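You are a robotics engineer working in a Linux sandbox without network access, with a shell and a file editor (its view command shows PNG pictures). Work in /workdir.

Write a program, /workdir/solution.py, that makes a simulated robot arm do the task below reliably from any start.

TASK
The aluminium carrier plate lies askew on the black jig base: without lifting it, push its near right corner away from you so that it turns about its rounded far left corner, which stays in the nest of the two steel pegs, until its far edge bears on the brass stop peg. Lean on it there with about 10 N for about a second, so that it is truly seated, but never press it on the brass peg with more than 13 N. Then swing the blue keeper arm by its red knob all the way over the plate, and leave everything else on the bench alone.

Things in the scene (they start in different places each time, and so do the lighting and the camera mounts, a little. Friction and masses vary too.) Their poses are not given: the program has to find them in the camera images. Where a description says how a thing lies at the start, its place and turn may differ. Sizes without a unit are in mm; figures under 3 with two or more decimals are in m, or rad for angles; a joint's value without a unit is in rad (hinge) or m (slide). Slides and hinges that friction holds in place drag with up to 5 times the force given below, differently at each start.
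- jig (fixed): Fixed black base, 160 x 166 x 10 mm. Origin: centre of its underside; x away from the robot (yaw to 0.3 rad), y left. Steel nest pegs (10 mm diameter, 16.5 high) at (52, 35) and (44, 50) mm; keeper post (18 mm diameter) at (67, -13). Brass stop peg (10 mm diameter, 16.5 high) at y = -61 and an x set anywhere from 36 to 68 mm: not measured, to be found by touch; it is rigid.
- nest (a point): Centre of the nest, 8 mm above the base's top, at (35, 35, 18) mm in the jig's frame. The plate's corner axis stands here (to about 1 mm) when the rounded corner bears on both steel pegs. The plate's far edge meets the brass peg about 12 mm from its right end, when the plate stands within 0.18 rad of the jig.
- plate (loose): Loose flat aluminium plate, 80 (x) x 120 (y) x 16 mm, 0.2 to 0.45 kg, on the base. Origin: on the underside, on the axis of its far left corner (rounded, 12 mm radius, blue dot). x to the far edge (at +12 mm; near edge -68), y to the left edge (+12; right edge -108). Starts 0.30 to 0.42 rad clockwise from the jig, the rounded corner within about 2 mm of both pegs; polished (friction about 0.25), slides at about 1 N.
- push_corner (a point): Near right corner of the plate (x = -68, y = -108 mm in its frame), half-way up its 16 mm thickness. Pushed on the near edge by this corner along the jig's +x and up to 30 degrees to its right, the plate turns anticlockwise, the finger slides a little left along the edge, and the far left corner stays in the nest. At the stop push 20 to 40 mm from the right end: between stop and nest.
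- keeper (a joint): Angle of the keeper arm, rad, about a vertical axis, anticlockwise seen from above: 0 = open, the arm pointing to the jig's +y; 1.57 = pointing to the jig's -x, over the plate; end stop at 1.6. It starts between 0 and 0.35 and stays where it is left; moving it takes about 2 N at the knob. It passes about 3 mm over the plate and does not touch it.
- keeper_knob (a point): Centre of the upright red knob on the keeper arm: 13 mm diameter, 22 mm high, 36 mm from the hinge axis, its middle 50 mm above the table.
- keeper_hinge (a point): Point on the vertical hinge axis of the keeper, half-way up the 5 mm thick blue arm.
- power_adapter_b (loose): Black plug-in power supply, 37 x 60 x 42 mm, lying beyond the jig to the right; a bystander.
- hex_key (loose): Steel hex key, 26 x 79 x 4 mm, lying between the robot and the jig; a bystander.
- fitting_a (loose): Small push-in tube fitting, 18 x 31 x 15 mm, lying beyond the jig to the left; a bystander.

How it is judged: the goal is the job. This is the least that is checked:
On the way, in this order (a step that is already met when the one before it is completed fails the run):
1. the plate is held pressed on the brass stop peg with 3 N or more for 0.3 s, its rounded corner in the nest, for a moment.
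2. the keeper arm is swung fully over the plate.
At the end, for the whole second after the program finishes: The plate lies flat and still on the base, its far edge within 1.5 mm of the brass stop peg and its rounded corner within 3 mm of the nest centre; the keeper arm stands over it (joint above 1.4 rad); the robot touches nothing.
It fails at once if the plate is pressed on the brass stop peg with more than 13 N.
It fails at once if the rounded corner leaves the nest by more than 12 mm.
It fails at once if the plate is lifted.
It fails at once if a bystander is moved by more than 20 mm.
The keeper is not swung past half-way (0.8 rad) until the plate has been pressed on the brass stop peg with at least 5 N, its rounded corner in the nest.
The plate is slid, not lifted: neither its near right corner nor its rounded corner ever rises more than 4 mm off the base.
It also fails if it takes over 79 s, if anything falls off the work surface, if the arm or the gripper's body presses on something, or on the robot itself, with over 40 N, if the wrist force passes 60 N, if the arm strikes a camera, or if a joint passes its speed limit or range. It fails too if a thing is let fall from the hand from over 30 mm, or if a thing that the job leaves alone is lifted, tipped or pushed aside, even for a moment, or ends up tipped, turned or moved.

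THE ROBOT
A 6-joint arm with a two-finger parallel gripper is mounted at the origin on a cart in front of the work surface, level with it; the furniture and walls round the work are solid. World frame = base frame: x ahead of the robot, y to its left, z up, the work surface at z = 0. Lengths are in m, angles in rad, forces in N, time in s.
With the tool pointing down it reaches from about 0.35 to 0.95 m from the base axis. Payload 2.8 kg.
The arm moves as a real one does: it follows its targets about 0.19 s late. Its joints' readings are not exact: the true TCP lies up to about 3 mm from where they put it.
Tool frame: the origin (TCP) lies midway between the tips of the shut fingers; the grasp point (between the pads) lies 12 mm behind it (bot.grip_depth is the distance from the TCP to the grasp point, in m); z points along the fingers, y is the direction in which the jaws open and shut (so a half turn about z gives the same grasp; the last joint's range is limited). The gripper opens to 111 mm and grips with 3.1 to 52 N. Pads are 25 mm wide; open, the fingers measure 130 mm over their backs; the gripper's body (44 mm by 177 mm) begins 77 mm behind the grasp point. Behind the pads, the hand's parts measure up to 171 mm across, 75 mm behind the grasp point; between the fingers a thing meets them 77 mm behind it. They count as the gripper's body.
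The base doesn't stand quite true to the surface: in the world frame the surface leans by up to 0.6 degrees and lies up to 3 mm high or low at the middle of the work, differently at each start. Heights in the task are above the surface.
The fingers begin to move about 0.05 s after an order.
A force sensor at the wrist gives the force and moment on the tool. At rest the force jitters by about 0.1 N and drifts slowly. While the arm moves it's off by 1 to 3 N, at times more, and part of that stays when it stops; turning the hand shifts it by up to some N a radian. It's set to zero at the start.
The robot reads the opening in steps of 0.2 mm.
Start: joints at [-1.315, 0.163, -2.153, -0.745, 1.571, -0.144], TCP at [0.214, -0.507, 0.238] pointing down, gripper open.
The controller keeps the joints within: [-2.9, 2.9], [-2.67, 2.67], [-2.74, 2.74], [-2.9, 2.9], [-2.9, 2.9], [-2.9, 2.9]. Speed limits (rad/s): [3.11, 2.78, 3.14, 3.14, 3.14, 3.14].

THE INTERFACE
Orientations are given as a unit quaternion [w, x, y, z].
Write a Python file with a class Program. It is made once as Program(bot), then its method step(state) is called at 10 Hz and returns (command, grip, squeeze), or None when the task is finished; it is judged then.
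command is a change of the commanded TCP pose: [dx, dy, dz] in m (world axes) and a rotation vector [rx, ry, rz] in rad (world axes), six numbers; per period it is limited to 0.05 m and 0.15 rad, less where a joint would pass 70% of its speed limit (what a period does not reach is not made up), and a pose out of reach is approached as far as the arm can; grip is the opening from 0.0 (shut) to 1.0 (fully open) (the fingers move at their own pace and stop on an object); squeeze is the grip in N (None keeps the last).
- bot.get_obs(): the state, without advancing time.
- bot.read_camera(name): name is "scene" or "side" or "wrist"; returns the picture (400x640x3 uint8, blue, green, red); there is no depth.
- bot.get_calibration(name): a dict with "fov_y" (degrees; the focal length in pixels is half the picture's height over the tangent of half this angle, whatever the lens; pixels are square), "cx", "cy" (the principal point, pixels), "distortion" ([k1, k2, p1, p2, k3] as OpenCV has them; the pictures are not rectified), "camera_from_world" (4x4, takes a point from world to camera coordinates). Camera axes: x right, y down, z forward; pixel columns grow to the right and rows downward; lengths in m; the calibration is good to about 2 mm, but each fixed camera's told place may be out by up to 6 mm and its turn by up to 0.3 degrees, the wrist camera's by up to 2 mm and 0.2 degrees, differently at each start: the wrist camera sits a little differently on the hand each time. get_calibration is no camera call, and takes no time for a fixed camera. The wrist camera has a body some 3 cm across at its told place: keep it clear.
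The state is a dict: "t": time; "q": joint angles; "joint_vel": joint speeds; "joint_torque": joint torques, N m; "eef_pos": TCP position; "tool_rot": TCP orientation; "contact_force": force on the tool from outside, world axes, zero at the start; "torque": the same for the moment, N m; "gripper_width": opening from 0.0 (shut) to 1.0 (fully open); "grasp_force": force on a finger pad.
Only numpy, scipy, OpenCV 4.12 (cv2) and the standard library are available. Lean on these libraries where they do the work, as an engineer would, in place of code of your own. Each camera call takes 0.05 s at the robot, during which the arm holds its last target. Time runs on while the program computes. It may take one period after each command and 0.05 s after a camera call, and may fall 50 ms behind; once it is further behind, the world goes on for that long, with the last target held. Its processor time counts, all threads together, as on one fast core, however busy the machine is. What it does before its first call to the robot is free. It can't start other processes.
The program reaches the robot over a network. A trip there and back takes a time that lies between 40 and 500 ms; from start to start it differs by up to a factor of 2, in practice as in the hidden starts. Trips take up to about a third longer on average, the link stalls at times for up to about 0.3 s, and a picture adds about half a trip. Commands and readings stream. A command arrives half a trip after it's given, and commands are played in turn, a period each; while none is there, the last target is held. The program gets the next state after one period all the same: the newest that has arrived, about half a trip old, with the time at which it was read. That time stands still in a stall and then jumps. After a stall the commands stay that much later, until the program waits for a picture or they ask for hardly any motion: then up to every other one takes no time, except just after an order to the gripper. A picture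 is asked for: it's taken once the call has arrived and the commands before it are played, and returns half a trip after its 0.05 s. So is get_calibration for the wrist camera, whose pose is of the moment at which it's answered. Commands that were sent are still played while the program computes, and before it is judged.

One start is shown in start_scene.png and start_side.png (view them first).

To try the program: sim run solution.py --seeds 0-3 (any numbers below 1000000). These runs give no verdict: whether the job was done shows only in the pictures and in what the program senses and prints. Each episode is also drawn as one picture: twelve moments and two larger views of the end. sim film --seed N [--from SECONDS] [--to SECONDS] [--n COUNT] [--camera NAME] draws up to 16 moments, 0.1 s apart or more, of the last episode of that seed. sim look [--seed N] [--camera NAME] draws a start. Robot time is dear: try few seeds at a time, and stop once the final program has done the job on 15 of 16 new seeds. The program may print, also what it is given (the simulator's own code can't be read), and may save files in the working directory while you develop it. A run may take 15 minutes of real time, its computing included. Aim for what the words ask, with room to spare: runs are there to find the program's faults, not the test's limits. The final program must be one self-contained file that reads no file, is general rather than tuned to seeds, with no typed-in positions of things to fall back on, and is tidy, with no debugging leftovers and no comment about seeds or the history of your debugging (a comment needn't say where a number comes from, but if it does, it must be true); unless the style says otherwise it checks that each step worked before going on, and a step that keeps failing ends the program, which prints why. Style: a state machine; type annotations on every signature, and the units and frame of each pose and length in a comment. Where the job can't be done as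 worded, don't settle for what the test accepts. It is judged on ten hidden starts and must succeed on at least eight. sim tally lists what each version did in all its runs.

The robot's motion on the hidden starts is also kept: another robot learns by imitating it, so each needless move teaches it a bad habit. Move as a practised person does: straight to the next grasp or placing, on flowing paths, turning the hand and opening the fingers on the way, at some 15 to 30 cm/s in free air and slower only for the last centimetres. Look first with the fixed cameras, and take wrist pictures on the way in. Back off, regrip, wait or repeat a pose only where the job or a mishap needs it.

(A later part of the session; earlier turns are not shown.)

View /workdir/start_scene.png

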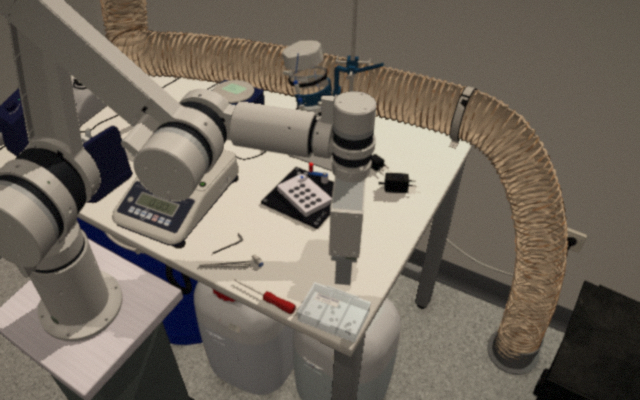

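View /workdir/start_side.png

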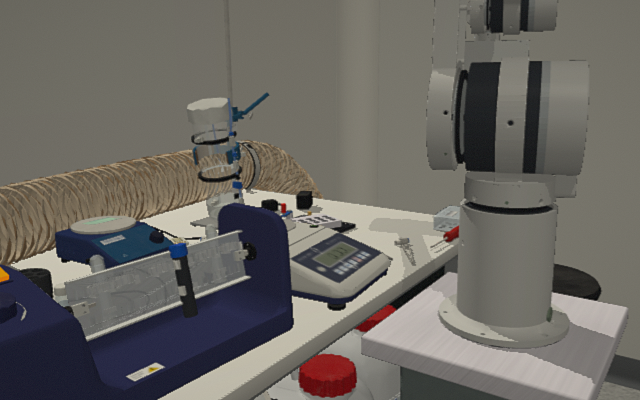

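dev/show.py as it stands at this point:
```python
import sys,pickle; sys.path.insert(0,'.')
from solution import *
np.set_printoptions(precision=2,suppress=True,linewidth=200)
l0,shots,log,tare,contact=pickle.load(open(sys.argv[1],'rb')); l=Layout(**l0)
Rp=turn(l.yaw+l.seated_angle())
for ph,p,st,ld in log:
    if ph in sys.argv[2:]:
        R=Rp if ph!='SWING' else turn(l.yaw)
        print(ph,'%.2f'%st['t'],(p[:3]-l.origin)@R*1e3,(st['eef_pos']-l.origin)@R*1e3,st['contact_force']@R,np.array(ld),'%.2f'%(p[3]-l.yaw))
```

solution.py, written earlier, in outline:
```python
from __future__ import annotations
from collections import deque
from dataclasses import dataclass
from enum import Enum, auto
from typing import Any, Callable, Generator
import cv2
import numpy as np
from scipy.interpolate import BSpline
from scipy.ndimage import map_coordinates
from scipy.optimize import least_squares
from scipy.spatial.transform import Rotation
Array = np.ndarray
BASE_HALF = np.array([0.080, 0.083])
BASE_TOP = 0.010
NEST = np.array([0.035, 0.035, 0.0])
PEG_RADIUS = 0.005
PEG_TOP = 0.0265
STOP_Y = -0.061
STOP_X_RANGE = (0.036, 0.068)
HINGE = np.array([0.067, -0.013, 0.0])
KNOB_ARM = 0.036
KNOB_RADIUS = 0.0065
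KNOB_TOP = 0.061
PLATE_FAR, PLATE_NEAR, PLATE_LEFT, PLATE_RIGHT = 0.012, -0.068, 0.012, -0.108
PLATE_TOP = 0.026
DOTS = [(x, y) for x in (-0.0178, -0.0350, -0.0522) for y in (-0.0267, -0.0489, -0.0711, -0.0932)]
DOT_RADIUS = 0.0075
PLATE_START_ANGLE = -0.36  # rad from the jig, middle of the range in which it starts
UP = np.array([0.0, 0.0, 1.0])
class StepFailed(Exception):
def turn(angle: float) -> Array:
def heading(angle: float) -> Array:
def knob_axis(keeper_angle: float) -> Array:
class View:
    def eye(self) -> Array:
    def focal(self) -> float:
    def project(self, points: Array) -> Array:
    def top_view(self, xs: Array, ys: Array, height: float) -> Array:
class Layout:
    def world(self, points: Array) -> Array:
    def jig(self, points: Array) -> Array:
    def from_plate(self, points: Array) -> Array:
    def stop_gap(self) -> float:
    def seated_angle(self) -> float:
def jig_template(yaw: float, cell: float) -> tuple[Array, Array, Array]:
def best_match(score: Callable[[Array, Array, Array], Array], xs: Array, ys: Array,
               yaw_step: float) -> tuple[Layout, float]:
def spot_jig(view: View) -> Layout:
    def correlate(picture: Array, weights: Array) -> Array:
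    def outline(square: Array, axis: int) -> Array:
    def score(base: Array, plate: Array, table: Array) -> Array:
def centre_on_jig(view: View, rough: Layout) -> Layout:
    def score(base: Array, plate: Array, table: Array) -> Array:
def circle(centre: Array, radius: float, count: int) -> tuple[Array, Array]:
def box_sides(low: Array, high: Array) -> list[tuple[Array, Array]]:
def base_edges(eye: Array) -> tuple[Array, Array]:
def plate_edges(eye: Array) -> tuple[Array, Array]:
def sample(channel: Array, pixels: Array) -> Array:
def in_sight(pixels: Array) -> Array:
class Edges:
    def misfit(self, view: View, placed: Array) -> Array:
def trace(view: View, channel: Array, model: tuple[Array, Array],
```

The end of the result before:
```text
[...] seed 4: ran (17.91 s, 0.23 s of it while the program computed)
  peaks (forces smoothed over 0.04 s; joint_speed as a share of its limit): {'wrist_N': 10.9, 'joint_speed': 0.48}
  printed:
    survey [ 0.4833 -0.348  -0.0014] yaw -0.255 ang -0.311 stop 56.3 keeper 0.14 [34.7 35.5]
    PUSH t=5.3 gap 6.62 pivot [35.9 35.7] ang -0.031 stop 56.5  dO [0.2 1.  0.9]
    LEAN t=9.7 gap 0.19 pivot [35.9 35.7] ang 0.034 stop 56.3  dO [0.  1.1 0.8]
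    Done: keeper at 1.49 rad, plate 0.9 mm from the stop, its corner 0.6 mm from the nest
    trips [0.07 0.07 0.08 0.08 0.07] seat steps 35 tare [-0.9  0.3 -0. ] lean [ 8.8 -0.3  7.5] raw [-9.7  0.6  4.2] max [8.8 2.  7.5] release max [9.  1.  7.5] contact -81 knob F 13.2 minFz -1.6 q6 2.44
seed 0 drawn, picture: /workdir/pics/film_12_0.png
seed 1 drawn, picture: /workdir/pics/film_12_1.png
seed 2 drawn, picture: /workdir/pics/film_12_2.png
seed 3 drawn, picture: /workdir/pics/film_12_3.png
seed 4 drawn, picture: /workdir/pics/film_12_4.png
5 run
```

```bash
cd /workdir; ls dev/runs; python3 dev/show.py dev/runs/r_488_27*.pkl SEAT LEAN SWING INSPECT| head -150; python3 -c "
import cv2,numpy as np,pickle,glob
s=pickle.load(open(glob.glob('dev/runs/r_488*')[0],'rb'))[1]
cv2.imwrite('/tmp/m.png',cv2.resize(np.vstack([np.hstack([x[1][100:330,60:420] for x in s[i:i+2]]) for i in (2,4)]),None,fx=2.4,fy=2.4,interpolation=2))"
```

View /tmp/m.png

```text
r_415_243.pkl
r_416_243.pkl
r_483_347.pkl
r_488_273.pkl
r_506_222.pkl
r_526_331.pkl
SEAT 6.69 [-41.91 -36.97  17.  ] [-44.04 -37.8   17.93] [-1.24 -0.59 -0.46] [-0.21  0.3  -0.38] -1.22
SEAT 6.79 [-41.89 -36.96  17.  ] [-43.03 -37.61  17.97] [-0.73 -0.2  -0.2 ] [-0.47  0.01 -0.39] -1.22
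SEAT 6.89 [-41.87 -36.95  17.  ] [-42.16 -37.52  18.02] [-0.64 -0.52  0.48] [-0.76 -0.02 -0.62] -1.22
SEAT 6.99 [-41.87 -36.95  17.  ] [-41.72 -37.51  18.05] [-1.23 -0.82  0.26] [-0.52  0.29 -0.63] -1.22
SEAT 7.09 [-41.87 -36.96  17.  ] [-41.58 -37.47  18.08] [-1.31 -0.73  0.01] [-0.18  0.39 -0.43] -1.22
SEAT 7.19 [-41.87 -36.97  17.  ] [-41.54 -37.48  18.07] [-1.09 -0.77  0.19] [-0.25  0.37 -0.46] -1.22
SEAT 7.29 [-41.67 -36.97  17.  ] [-41.51 -37.52  18.08] [-1.51 -0.81  0.19] [-0.15  0.41 -0.41] -1.22
SEAT 7.39 [-41.47 -36.97  17.  ] [-41.53 -37.53  18.05] [-1.58 -0.71  0.21] [ 0.09  0.38 -0.19] -1.22
SEAT 7.48 [-41.28 -36.96  17.  ] [-41.49 -37.52  18.08] [-1.5  -0.6   0.07] [ 0.08  0.27 -0.12] -1.22
SEAT 7.59 [-41.18 -36.95  17.  ] [-41.39 -37.51  18.08] [-1.42 -0.68  0.36] [ 0.    0.26 -0.18] -1.22
SEAT 7.69 [-41.14 -36.95  17.  ] [-41.33 -37.41  17.75] [-1.6  -0.48  0.76] [ 0.05  0.2  -0.1 ] -1.22
SEAT 7.79 [-41.12 -36.95  17.  ] [-41.33 -37.28  17.37] [-1.77 -0.27  0.86] [ 0.23 -0.01  0.19] -1.22
SEAT 7.89 [-41.03 -36.95  17.  ] [-41.25 -37.27  17.36] [-2.3  -0.8   1.03] [0.58 0.15 0.37] -1.22
SEAT 7.99 [-40.91 -36.96  17.  ] [-41.2  -37.29  17.35] [-2.95 -0.57  1.44] [1.18 0.3  0.76] -1.22
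SEAT 8.09 [-40.77 -36.95  17.  ] [-41.19 -37.33  17.34] [-3.3  -0.47  1.98] [1.68 0.14 1.29] -1.22
SEAT 8.19 [-40.67 -36.94  17.  ] [-41.13 -37.33  17.33] [-3.52 -0.49  1.85] [1.96 0.1  1.55] -1.22
SEAT 8.29 [-40.62 -36.94  17.  ] [-41.08 -37.37  17.34] [-4.7  -0.47  2.5 ] [2.65 0.1  2.13] -1.22
SEAT 8.38 [-40.62 -36.94  17.  ] [-41.02 -37.33  17.31] [-5.87 -0.93  3.32] [3.83 0.32 2.94] -1.22
SEAT 8.49 [-40.62 -36.95  17.  ] [-40.99 -37.32  17.27] [-6.25 -0.83  3.55] [4.6  0.5  3.46] -1.22
SEAT 8.59 [-40.58 -36.96  17.  ] [-41.01 -37.32  17.23] [-6.84 -0.88  3.95] [5.09 0.47 3.88] -1.22
SEAT 8.69 [-40.52 -36.97  17.  ] [-40.98 -37.29  17.24] [-7.35 -1.    4.28] [5.64 0.56 4.27] -1.22
SEAT 8.79 [-40.45 -36.97  17.  ] [-40.93 -37.32  17.27] [-7.15 -0.73  4.48] [5.8  0.49 4.45] -1.22
SEAT 8.89 [-40.39 -36.95  17.  ] [-40.96 -37.32  17.23] [-7.47 -0.59  4.52] [5.86 0.28 4.65] -1.22
SEAT 8.99 [-40.37 -36.94  17.  ] [-40.92 -37.36  17.25] [-7.84 -0.49  4.88] [6.2  0.16 5.02] -1.22
SEAT 9.09 [-40.37 -36.94  17.  ] [-40.93 -37.31  17.19] [-7.88 -0.68  4.92] [6.41 0.2  5.15] -1.22
SEAT 9.19 [-40.36 -36.94  17.  ] [-40.92 -37.31  17.18] [-8.04 -0.24  5.02] [6.51 0.08 5.33] -1.22
SEAT 9.29 [-40.33 -36.94  17.  ] [-40.92 -37.35  17.17] [-8.27 -0.29  5.07] [ 6.7  -0.12  5.63] -1.22
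SEAT 9.39 [-40.28 -36.94  17.  ] [-40.9  -37.36  17.18] [-8.11 -0.18  5.37] [ 6.74 -0.15  5.67] -1.22
SEAT 9.49 [-40.22 -36.92  17.  ] [-40.91 -37.36  17.19] [-8.51 -0.18  5.31] [ 6.86 -0.2   5.81] -1.22
SEAT 9.59 [-40.2  -36.91  17.  ] [-40.88 -37.35  17.17] [-8.6  -0.26  5.25] [ 7.11 -0.17  5.99] -1.22
SEAT 9.69 [-40.2  -36.91  17.  ] [-40.94 -37.36  17.15] [-8.72 -0.02  5.46] [ 7.21 -0.24  6.13] -1.22
SEAT 9.79 [-40.19 -36.9   17.  ] [-40.9  -37.36  17.14] [-8.89  0.04  5.9 ] [ 7.35 -0.39  6.35] -1.22
SEAT 9.89 [-40.18 -36.88  17.  ] [-40.92 -37.37  17.13] [-9.05  0.28  5.52] [ 7.52 -0.54  6.6 ] -1.22
SEAT 9.99 [-40.15 -36.87  17.  ] [-40.88 -37.36  17.12] [-9.1   0.32  5.73] [ 7.62 -0.68  6.78] -1.22
SEAT 10.09 [-40.11 -36.86  17.  ] [-40.86 -37.37  17.16] [-9.05  0.1   5.87] [ 7.62 -0.59  6.71] -1.22
SEAT 10.19 [-40.09 -36.85  17.  ] [-40.9  -37.37  17.13] [-9.17  0.17  5.82] [ 7.66 -0.52  6.7 ] -1.22
SEAT 10.29 [-40.07 -36.84  17.  ] [-40.88 -37.35  17.11] [-9.28  0.23  5.6 ] [ 7.77 -0.58  6.84] -1.22
SEAT 10.39 [-40.07 -36.83  17.  ] [-40.89 -37.34  17.11] [-9.43  0.54  6.11] [ 7.9  -0.76  7.07] -1.22
SEAT 10.49 [-40.07 -36.81  17.  ] [-40.87 -37.41  17.1 ] [-9.52  0.06  5.65] [ 8.02 -0.68  7.11] -1.22
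SEAT 10.59 [-40.05 -36.81  17.  ] [-40.89 -37.39  17.12] [-9.49  0.24  6.12] [ 8.06 -0.53  7.03] -1.22
SEAT 10.69 [-40.03 -36.79  17.  ] [-40.85 -37.36  17.1 ] [-9.36  0.32  6.24] [ 7.97 -0.66  7.06] -1.22
SEAT 10.79 [-40.   -36.78  17.  ] [-40.87 -37.36  17.09] [-9.62  0.3   6.02] [ 8.04 -0.69  7.13] -1.22
SEAT 10.89 [-39.98 -36.77  17.  ] [-40.85 -37.38  17.12] [-9.4   0.28  6.12] [ 8.05 -0.67  7.13] -1.22
SEAT 10.99 [-39.96 -36.76  17.  ] [-40.86 -37.38  17.1 ] [-9.2   0.35  5.96] [ 7.84 -0.69  6.97] -1.22
SEAT 11.09 [-39.95 -36.74  17.  ] [-40.86 -37.39  17.1 ] [-9.58  0.38  5.93] [ 7.94 -0.75  7.09] -1.22
SEAT 11.19 [-39.95 -36.73  17.  ] [-40.87 -37.36  17.09] [-9.42  0.23  6.  ] [ 8.05 -0.69  7.14] -1.22
SEAT 11.29 [-39.93 -36.72  17.  ] [-40.86 -37.38  17.12] [-9.53  0.36  6.08] [ 8.02 -0.67  7.11] -1.22
SEAT 11.39 [-39.91 -36.71  17.  ] [-40.87 -37.39  17.1 ] [-9.68  0.26  5.96] [ 8.15 -0.69  7.22] -1.22
SEAT 11.49 [-39.9 -36.7  17. ] [-40.84 -37.41  17.13] [-9.73  0.34  5.87] [ 8.25 -0.68  7.3 ] -1.22
SEAT 11.59 [-39.88 -36.68  17.  ] [-40.86 -37.4   17.12] [-9.45  0.44  5.89] [ 8.14 -0.78  7.27] -1.22
SEAT 11.69 [-39.86 -36.67  17.  ] [-40.87 -37.4   17.1 ] [-9.47  0.2   6.08] [ 8.01 -0.71  7.11] -1.22
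SEAT 11.79 [-39.84 -36.66  17.  ] [-40.84 -37.39  17.13] [-9.46  0.61  5.99] [ 8.01 -0.79  7.18] -1.22
SEAT 11.89 [-39.83 -36.64  17.  ] [-40.86 -37.36  17.09] [-9.46  0.36  5.73] [ 8.01 -0.87  7.23] -1.22
SEAT 11.99 [-39.81 -36.63  17.  ] [-40.88 -37.38  17.08] [-9.56  0.34  5.95] [ 8.06 -0.73  7.18] -1.22
SEAT 12.09 [-39.8  -36.62  17.  ] [-40.87 -37.34  17.09] [-9.4   0.4   5.99] [ 8.02 -0.75  7.16] -1.22
LEAN 12.18 [-39.8  -36.62  17.  ] [-40.82 -37.26  17.09] [-10.95  -3.29   6.  ] [8.72 1.06 6.46] -1.22
LEAN 12.56 [-39.8  -36.62  17.  ] [-40.77 -37.23  17.12] [-11.4   -3.66   5.77] [9.72 3.09 5.86] -1.22
LEAN 12.65 [-39.8  -36.62  17.  ] [-40.8  -37.23  17.12] [-11.32  -3.73   5.63] [9.9  3.31 5.86] -1.22
SWING 12.76 [-39.88 -38.25  17.  ] [-39.28 -38.83  17.09] [-11.17  -4.32   5.83] [9.88 3.41 5.77] -1.22
SWING 12.86 [-41.86 -38.33  17.  ] [-39.28 -38.81  17.08] [-10.99  -4.23   5.53] [9.8  3.44 5.68] -1.22
SWING 12.96 [-43.85 -38.41  17.  ] [-39.27 -38.83  17.1 ] [-10.76  -4.01   5.64] [9.58 3.29 5.61] -1.22
SWING 13.06 [-45.83 -38.49  17.  ] [-39.27 -38.8   17.11] [-11.01  -4.16   5.68] [9.59 3.26 5.64] -1.22
SWING 13.16 [-48.01 -38.58  17.24] [-39.29 -38.81  17.08] [-11.37  -4.09   5.59] [9.9  3.28 5.88] -1.22
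SWING 13.26 [-50.64 -38.69  20.47] [-39.7  -38.4   16.88] [-2.39 -0.19  0.68] [5.51 1.48 3.52] -1.22
SWING 13.36 [-50.85 -38.7   29.9 ] [-40.83 -37.46  17.25] [ 0.38 -0.18 -0.21] [-0.44 -0.23 -0.2 ] -1.22
SWING 13.46 [-47.3  -38.55  43.68] [-44.04 -35.92  16.74] [ 0.39 -0.52  0.59] [-1.83 -0.01 -1.5 ] -1.22
SWING 13.56 [-36.56 -38.12  59.66] [-48.57 -35.49  16.09] [-0.2   0.13 -0.76] [-1.54 -0.18 -1.15] -1.22
SWING 13.65 [-21.59 -35.8   73.69] [-49.37 -37.02  22.02] [ 0.46 -0.62  0.41] [-1.57 -0.13 -1.21] -1.26
SWING 13.76 [ -8.   -30.07  79.99] [-48.36 -38.09  34.02] [ 0.23 -1.1  -0.79] [-1.76  0.49 -1.8 ] -1.40
SWING 13.86 [  2.84 -24.28  82.92] [-46.31 -38.97  46.34] [-0.52 -0.97 -2.15] [-1.26  0.65 -1.5 ] -1.53
SWING 13.96 [ 12.43 -18.58  84.53] [-35.47 -39.92  61.05] [-0.63  0.43  1.1 ] [-0.87 -0.13 -0.63] -1.67
SWING 14.06 [ 21.34 -12.93  85.42] [-21.64 -37.54  73.49] [ 0.33 -0.72  1.5 ] [-1.3  -0.24 -0.9 ] -1.81
SWING 14.16 [29.8  -7.31 85.81] [ -9.5  -32.58  80.01] [ 2.07 -0.03  2.53] [-2.64  0.04 -2.21] -1.94
SWING 14.25 [37.96 -1.71 85.88] [ -0.08 -27.3   82.52] [-0.61 -0.05 -0.22] [-2.18 -0.31 -1.59] -2.07
SWING 14.36 [46.09  3.85 85.82] [ 10.69 -21.42  85.7 ] [ 0.74 -0.8  -0.24] [-1.5   0.05 -1.27] -2.21
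SWING 14.46 [54.36  9.41 85.65] [ 20.48 -16.2   89.11] [-0.66  0.14 -0.37] [-1.48 -0.05 -1.19] -2.34
SWING 14.56 [62.84 14.98 85.35] [ 29.42 -10.82  90.67] [-1.35  0.61 -0.89] [-0.46 -0.79  0.17] -2.48
SWING 14.66 [71.66 20.54 84.8 ] [37.56 -5.23 90.55] [-0.43  1.85  1.71] [-0.62 -1.64  0.64] -2.61
SWING 14.75 [81.17 26.11 83.77] [45.06 -0.19 90.3 ] [ 0.21 -0.3   1.53] [-1.38 -1.16 -0.32] -2.74
SWING 14.86 [93.01 30.43 79.66] [54.13  5.76 90.09] [-0.18  0.38 -0.42] [-1.47 -0.42 -0.92] -2.84
SWING 14.96 [98.44 30.63 68.45] [62.85 11.23 89.84] [-1.91 -2.48  0.63] [-0.37  0.63 -0.74] -2.84
SWING 15.06 [98.9  30.64 59.49] [72.16 16.61 89.29] [-0.77 -1.47  1.05] [-0.03  1.54 -1.11] -2.84
SWING 15.16 [98.24 30.62 52.66] [82.81 21.26 87.69] [-0.59  0.75  0.35] [-0.76 -0.05 -0.59] -2.84
SWING 15.26 [96.09 30.54 48.23] [91.06 24.19 81.33] [-1.79  0.3   0.29] [-0.28 -0.95  0.43] -2.84
SWING 15.35 [92.61 30.42 47.89] [92.94 26.03 70.53] [-0.97  0.28  0.85] [-0.08 -0.72  0.44] -2.84
SWING 15.45 [89.83 30.32 47.89] [95.07 27.33 60.82] [ 0.13 -0.53  0.93] [-1.03 -0.27 -0.66] -2.84
SWING 15.55 [87.45 30.24 47.89] [95.3  28.62 53.27] [-0.37 -0.03 -0.18] [-1.32 -0.1  -1.02] -2.84
SWING 15.65 [85.22 30.15 47.89] [96.38 28.67 51.13] [ 0.1   0.16 -0.27] [-1.32 -0.45 -0.78] -2.84
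SWING 15.75 [82.91 30.02 47.89] [95.46 28.97 51.01] [-0.26  0.25  0.85] [-1.38 -0.59 -0.73] -2.84
SWING 15.86 [80.09 29.72 47.89] [90.85 30.42 48.41] [-0.03  0.01  0.67] [-1.31 -0.51 -0.73] -2.84
SWING 15.96 [76.25 29.1  47.89] [87.45 31.43 46.59] [0.95 0.17 0.66] [-1.92 -0.45 -1.27] -2.83
SWING 16.06 [71.5  28.93 47.89] [84.57 32.31 45.62] [-0.09  0.11  0.19] [-1.89 -0.5  -1.21] -2.76
SWING 16.16 [66.54 29.16 47.89] [82.73 32.95 46.83] [ 6.69 -0.78 -6.78] [-4.74  0.09 -3.98] -2.64
SWING 16.26 [61.59 28.79 47.89] [79.7  33.23 47.37] [ 7.71  4.14 -8.91] [-8.72 -1.76 -5.97] -2.52
SWING 16.36 [56.73 27.82 47.89] [75.72 33.49 47.39] [ 8.04  6.74 -5.25] [-9.54 -5.49 -4.03] -2.40
SWING 16.45 [52.01 26.27 47.89] [71.57 33.77 47.36] [ 6.24  8.01 -5.8 ] [-8.89 -7.46 -2.11] -2.28
SWING 16.56 [47.53 24.15 47.89] [66.31 33.83 47.35] [ 5.74  7.48 -4.32] [-7.75 -7.87 -0.88] -2.15
SWING 16.66 [43.33 21.51 47.89] [61.37 33.47 47.3 ] [ 4.41 10.18 -4.06] [-6.89 -9.    0.63] -2.03
SWING 16.76 [39.57 18.45 47.89] [56.57 32.57 47.35] [ 0.95 10.21 -0.45] [ -4.55 -10.46   3.59] -1.91
SWING 16.79 [36.64 15.45 47.89] [54.94 32.19 47.3 ] [ 1.1  11.41 -0.91] [ -2.92 -11.14   5.42] -1.81
SWING 16.95 [35.09 12.7  47.89] [48.33 28.78 47.72] [ 4.28  8.06 -1.1 ] [ -4.54 -10.     3.28] -1.76
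SWING 17.06 [34.57 10.41 47.89] [45.51 26.99 47.77] [1.86 9.72 0.3 ] [-4.88 -9.14  2.39] -1.75
SWING 17.16 [34.36  8.53 47.89] [43.52 25.84 47.66] [-2.34 10.36  3.59] [ -1.62 -10.42   5.98] -1.74
SWING 17.26 [34.28  7.23 47.89] [40.66 23.84 47.53] [-3.62 13.7   5.73] [  1.04 -12.52   9.66] -1.74
SWING 17.36 [34.28  7.23 47.89] [37.86 21.31 47.42] [-5.52 14.16  5.06] [  2.55 -14.49  12.29] -1.74
SWING 17.46 [34.28  7.23 47.89] [36.06 18.44 47.34] [-0.4   3.38 -1.8 ] [ 1.15 -9.26  7.46] -1.74
SWING 17.56 [34.28  7.23 47.89] [35.14 16.02 47.17] [-4.04 11.06  2.35] [ 0.47 -7.69  5.79] -1.74
SWING 17.65 [34.28  8.94 47.89] [34.52 14.35 47.04] [-6.35 10.53  2.93] [  3.29 -11.38  10.72] -1.74
SWING 17.76 [34.28 11.3  47.89] [34.26 13.   47.07] [-5.35  9.88  0.96] [  3.98 -10.81  10.89] -1.74
SWING 17.86 [34.28 13.72 47.89] [34.09 12.53 47.  ] [-5.4   9.73  1.32] [  3.52 -10.4   10.22] -1.74
SWING 17.96 [34.28 16.28 48.06] [34.11 12.51 47.02] [-5.4   9.58  0.96] [  3.55 -10.25  10.14] -1.74
SWING 18.06 [34.28 19.01 50.95] [33.98 12.54 46.96] [-3.53  8.92  1.55] [ 2.63 -9.81  9.07] -1.74
SWING 18.16 [34.28 20.45 58.92] [33.76 12.64 47.02] [-1.44  7.74  0.99] [ 0.69 -8.81  6.76] -1.74
SWING 18.26 [34.28 20.93 71.42] [33.51 12.9  47.04] [0.02 5.72 0.97] [-1.02 -7.14  4.17] -1.74
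SWING 18.36 [34.28 21.15 86.25] [33.7  13.72 48.38] [ 0.13 -0.44  0.14] [-1.64 -3.02  0.77] -1.74
SWING 18.46 [34.28 21.22 97.16] [35.33 15.82 53.36] [0.48 0.46 0.63] [-1.76 -0.38 -1.19] -1.74
SWING 18.56 [ 34.28  21.23 103.7 ] [34.93 18.3  60.51] [-0.27  0.88 -1.23] [-1.59 -1.04 -0.58] -1.74
SWING 18.66 [ 34.28  21.23 105.89] [35.13 19.56 72.45] [ 0.34 -0.77  0.23] [-1.49 -0.43 -0.93] -1.74
INSPECT 18.76 [ 35.1   19.84 105.89] [36.37 18.45 86.5 ] [0.18 0.83 0.39] [0 0 0] -1.74
INSPECT 18.86 [ 35.1   19.84 105.89] [36.03 18.8  97.67] [ 0.54  0.61 -0.02] [0 0 0] -1.74
INSPECT 18.95 [ 35.1   19.84 105.89] [ 35.09  19.34 103.27] [ 0.1   0.55 -0.01] [0 0 0] -1.74
SWING 18.97 [ 34.49  20.3  103.62] [ 34.08  20.81 103.82] [-0.06  0.5  -0.18] [-1.48 -0.91 -0.59] -1.74
SWING 19.55 [35.17 17.97 96.76] [ 33.96  20.96 105.69] [ 0.03 -0.07 -0.35] [-1.45 -0.6  -0.78] -1.74
SWING 19.65 [36.67 17.39 84.86] [ 34.28  20.89 106.23] [-0.02 -0.17 -0.26] [-1.45 -0.26 -1.02] -1.75
SWING 19.75 [38.41 25.85 73.6 ] [ 34.55  20.75 106.43] [-0.44 -0.22  0.04] [-1.22 -0.19 -0.87] -1.75
SWING 19.85 [38.72 27.57 63.5 ] [ 35.95  20.25 104.98] [-0.64 -1.06  0.52] [-0.89  0.24 -0.9 ] -1.75
SWING 19.95 [38.67 27.32 55.8 ] [37.8  19.58 96.65] [ 0.8   0.37 -0.57] [-1.52 -0.03 -1.23] -1.75
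SWING 20.05 [38.45 26.06 50.13] [37.39 20.65 82.48] [-0.39 -0.54  1.04] [-1.66 -0.29 -1.17] -1.75
SWING 20.15 [37.88 22.88 48.14] [37.35 23.85 69.64] [ 0.73 -0.01 -0.94] [-1.62 -0.1  -1.27] -1.75
SWING 20.25 [37.34 19.86 48.14] [37.54 25.84 60.33] [ 0.66  0.31 -0.32] [-2.15 -0.5  -1.43] -1.75
SWING 20.34 [36.9  17.38 48.14] [37.61 26.05 54.37] [ 0.8  -0.89 -0.23] [-2.17 -0.06 -1.75] -1.75
SWING 20.45 [36.5  15.15 48.14] [38.15 25.86 50.37] [ 0.05 -0.27  0.23] [-1.85  0.22 -1.68] -1.75
SWING 20.55 [36.1  13.04 48.14] [38.58 25.22 49.32] [ 0.13  0.12 -0.36] [-1.54 -0.3  -1.06] -1.75
SWING 20.65 [35.66 10.72 48.14] [38.41 21.99 49.58] [-0.2   0.84  0.17] [-1.44 -0.86 -0.58] -1.74
SWING 20.75 [35.44  7.92 48.14] [37.87 18.19 49.76] [-0.1   0.61  0.3 ] [-1.33 -1.11 -0.32] -1.74
SWING 20.85 [35.42  5.78 48.14] [37.26 14.84 49.84] [-0.09 -0.39 -0.06] [-1.36 -0.49 -0.78] -1.74
SWING 20.95 [35.49  4.18 48.14] [36.6  12.1  49.43] [ 0.31 -0.44  0.14] [-1.55  0.04 -1.31] -1.74
SWING 21.05 [35.6   2.93 48.14] [36.17 10.5  48.99] [-5.58 10.1   9.53] [ 0.98 -5.32  4.55] -1.74
SWING 21.15 [35.6   2.93 48.14] [35.77  8.46 48.9 ] [-6.6   9.09  5.63] [  4.24 -10.22  10.69] -1.74
SWING 21.25 [35.6   2.93 48.14] [35.65  6.59 48.8 ] [-6.65  9.29  3.1 ] [ 4.79 -9.84 10.87] -1.74
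SWING 21.35 [35.6   2.93 48.14] [35.64  5.03 48.7 ] [-6.47  8.88  2.27] [ 4.73 -9.73 10.74] -1.74
SWING 21.45 [35.42  4.63 48.14] [35.67  4.24 48.7 ] [-6.34  8.18  1.59] [ 4.6  -9.17 10.24] -1.74
SWING 21.55 [35.19  6.98 48.14] [35.64  3.92 48.67] [-6.09  8.41  1.3 ] [ 4.42 -8.92  9.92] -1.74
SWING 21.65 [34.94  9.39 48.14] [35.7   3.86 48.69] [-6.46  8.49  1.48] [ 4.47 -9.08 10.08] -1.74
SWING 21.74 [34.69 11.94 48.31] [35.66  3.88 48.68] [-6.28  8.64  1.33] [ 4.56 -9.2  10.23] -1.74
SWING 21.85 [34.42 14.65 51.2 ] [35.67  3.92 48.68] [-6.07  8.42  1.52] [ 4.37 -9.15 10.04] -1.74
SWING 21.95 [34.27 16.08 59.17] [35.68  3.96 48.69] [-4.25  8.03  0.32] [ 3.36 -8.81  8.97] -1.74
SWING 22.05 [34.22 16.56 71.67] [35.92  4.35 48.82] [ 0.62 -0.73  0.41] [ 0.21 -4.1   3.06] -1.74
SWING 22.15 [34.2  16.78 86.5 ] [36.44  6.87 49.13] [-0.11 -0.51  0.89] [-1.68  0.25 -1.56] -1.74
SWING 22.25 [34.19 16.85 97.41] [36.06 10.77 53.51] [-0.19 -1.61 -0.62] [-1.26  0.67 -1.51] -1.74
```

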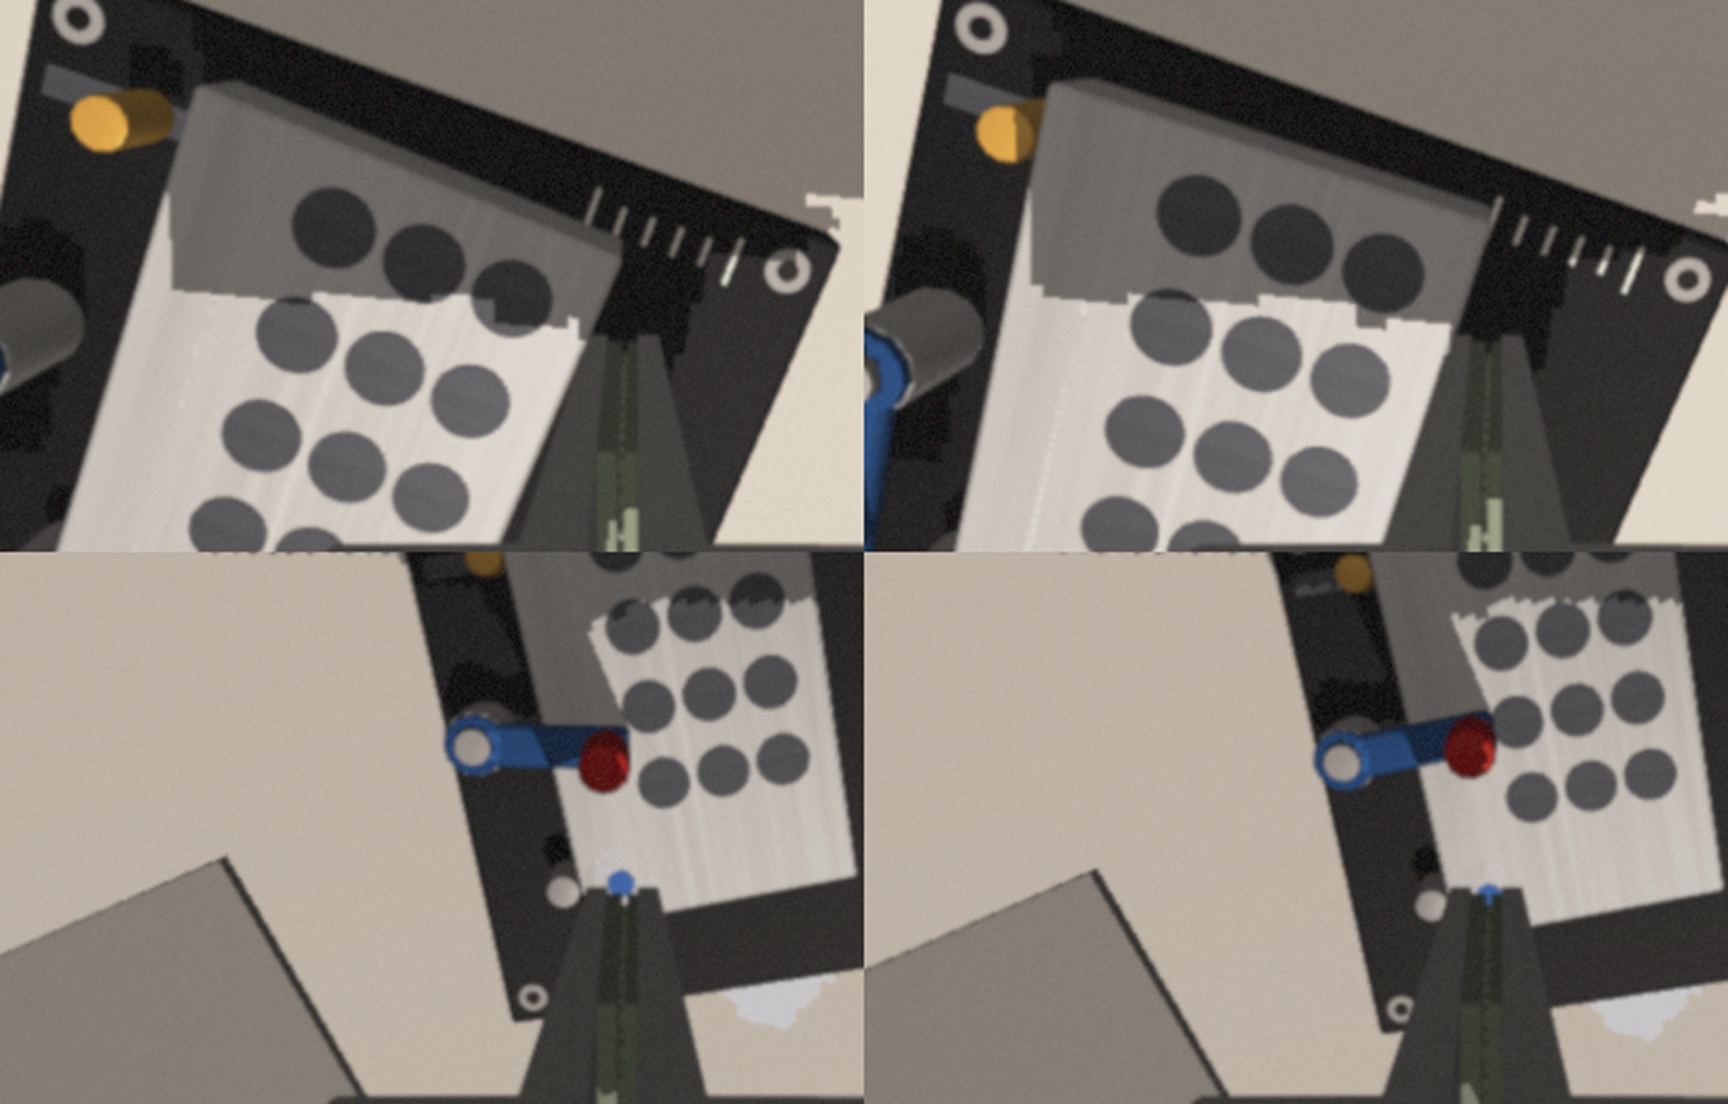

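```bash
cd /workdir; cat > dev/t3.py <<'E'
import sys,pickle,glob; sys.path.insert(0,'.')
from solution import *
np.set_printoptions(precision=2,suppress=True,linewidth=200)
for f in sorted(glob.glob('dev/runs/*')):
    l0,shots,log,tare,contact=pickle.load(open(f,'rb')); l=Layout(**l0); print(f)
    for ph,im,lens,T,st in shots[1:]:
        v=View(im,lens,T); l=fit_jig_and_plate(v,l); l.stop_x=find_stop(v,l)
        grey=cv2.GaussianBlur(cv2.cvtColor(v.image,6).astype('f4'),(0,0),.7);C=[]
        for q in [(.052,.035,.0265),(.044,.05,.0265)]:
            m=circle(np.array(q),.005,24);e=trace(v,grey,(m[0],-m[1]),l.world,3)
            C+=list(least_squares(lambda u:e.misfit(v,l.world(e.points+[u[0]*1e-3,u[1]*1e-3,0]))-u[2],[0,0,0.],loss='cauchy',f_scale=.3).x[:2]) if len(e.points)>12 else [np.nan]*2
        print('  ',ph,l.origin*1e3,'%.4f'%l.yaw,l.pivot[:2]*1e3,'%.4f stop %.2f gap %.2f'%(l.plate_angle,l.stop_x*1e3,l.stop_gap()*1e3),np.array(C))
E
python3 dev/t3.py
```

```text
dev/runs/r_415_243.pkl
   SURVEY [ 416.   -243.85    1.04] -0.2963 [34.98 35.02] -0.3206 stop 62.66 gap 39.53 [1.21 0.69 0.33 0.94]
   PUSH [ 416.29 -242.97    1.68] -0.2954 [35.61 35.46] 0.0204 stop 62.87 gap 8.29 [nan nan nan nan]
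   LEAN [ 415.93 -242.83    1.98] -0.2946 [35.78 35.36] 0.1014 stop 62.58 gap -0.10 [nan nan nan nan]
   INSPECT [ 416.8  -243.87    1.22] -0.2941 [35.11 35.34] 0.1004 stop 61.99 gap 0.08 [nan nan nan nan]
dev/runs/r_416_243.pkl
   SURVEY [ 416.03 -243.84    1.05] -0.2965 [34.95 35.03] -0.3202 stop 62.67 gap 39.53 [1.14 0.74 0.31 0.97]
   PUSH [ 416.19 -242.82    1.8 ] -0.2953 [35.7  35.39] 0.0218 stop 62.94 gap 8.13 [nan nan nan nan]
   LEAN [ 415.96 -242.86    1.98] -0.2950 [35.72 35.4 ] 0.1016 stop 62.53 gap -0.11 [nan nan nan nan]
   INSPECT [ 417.39 -243.8     1.38] -0.2940 [35.09 35.4 ] 0.1011 stop 61.98 gap 0.03 [nan nan nan nan]
dev/runs/r_483_347.pkl
   SURVEY [ 483.28 -347.98   -1.45] -0.2554 [34.71 35.49] -0.3111 stop 56.26 gap 33.05 [1.34 0.68 0.52 0.85]
   PUSH [ 483.51 -346.94   -0.56] -0.2552 [35.86 35.68] -0.0312 stop 56.47 gap 6.62 [nan nan nan nan]
   LEAN [ 483.31 -346.83   -0.6 ] -0.2548 [35.88 35.67] 0.0337 stop 56.34 gap 0.19 [nan nan nan nan]
   INSPECT [ 483.47 -348.36   -0.42] -0.2548 [35.41 35.48] 0.0317 stop 55.76 gap 0.28 [nan nan nan nan]
dev/runs/r_488_273.pkl
   SURVEY [ 488.51 -273.01   -3.94] -0.2524 [34.5 34.6] -0.3527 stop 55.87 gap 36.08 [1.24 0.66 0.52 0.82]
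   PUSH [ 489.08 -271.66   -3.18] -0.2519 [35.78 35.36] -0.0516 stop 56.04 gap 8.21 [nan nan nan nan]
   LEAN [ 488.92 -271.62   -3.06] -0.2516 [35.89 35.32] 0.0301 stop 55.86 gap 0.06 [nan nan nan nan]
   INSPECT [ 489.84 -272.6    -2.8 ] -0.2513 [35.31 35.12] 0.0294 stop 55.17 gap 0.03 [nan nan nan nan]
   INSPECT [ 488.93 -271.84   -3.41] -0.2507 [35.42 35.06] 0.0284 stop 55.16 gap 0.01 [nan nan nan nan]
dev/runs/r_506_222.pkl
   SURVEY [ 506.03 -222.83   -3.02] 0.2637 [35.07 35.17] -0.3283 stop 46.99 gap 25.30 [1.34 0.64 0.65 0.8 ]
   PUSH [ 505.59 -222.11   -2.04] 0.2642 [36.4  35.64] -0.1236 stop 47.28 gap 5.71 [nan nan nan nan]
   LEAN [ 505.76 -221.97   -2.36] 0.2647 [36.22 35.68] -0.0660 stop 46.98 gap 0.11 [nan nan nan nan]
   INSPECT [ 505.88 -223.18   -2.58] 0.2653 [35.68 35.28] -0.0674 stop 46.47 gap 0.25 [nan nan nan nan]
dev/runs/r_526_331.pkl
   SURVEY [ 526.88 -331.5    -3.61] 0.0453 [34.16 35.15] -0.3745 stop 39.23 gap 22.90 [0.98 0.73 0.2  0.92]
   PUSH [ 526.58 -330.46   -2.79] 0.0456 [35.3  35.38] -0.2005 stop 39.20 gap 6.02 [0.8 0.7 nan nan]
   LEAN [ 526.48 -330.4    -2.92] 0.0453 [35.3 35.4] -0.1389 stop 39.09 gap 0.10 [nan nan nan nan]
   INSPECT [ 525.99 -330.86   -4.32] 0.0437 [34.77 35.44] -0.1395 stop 38.75 gap 0.34 [nan nan nan nan]
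```

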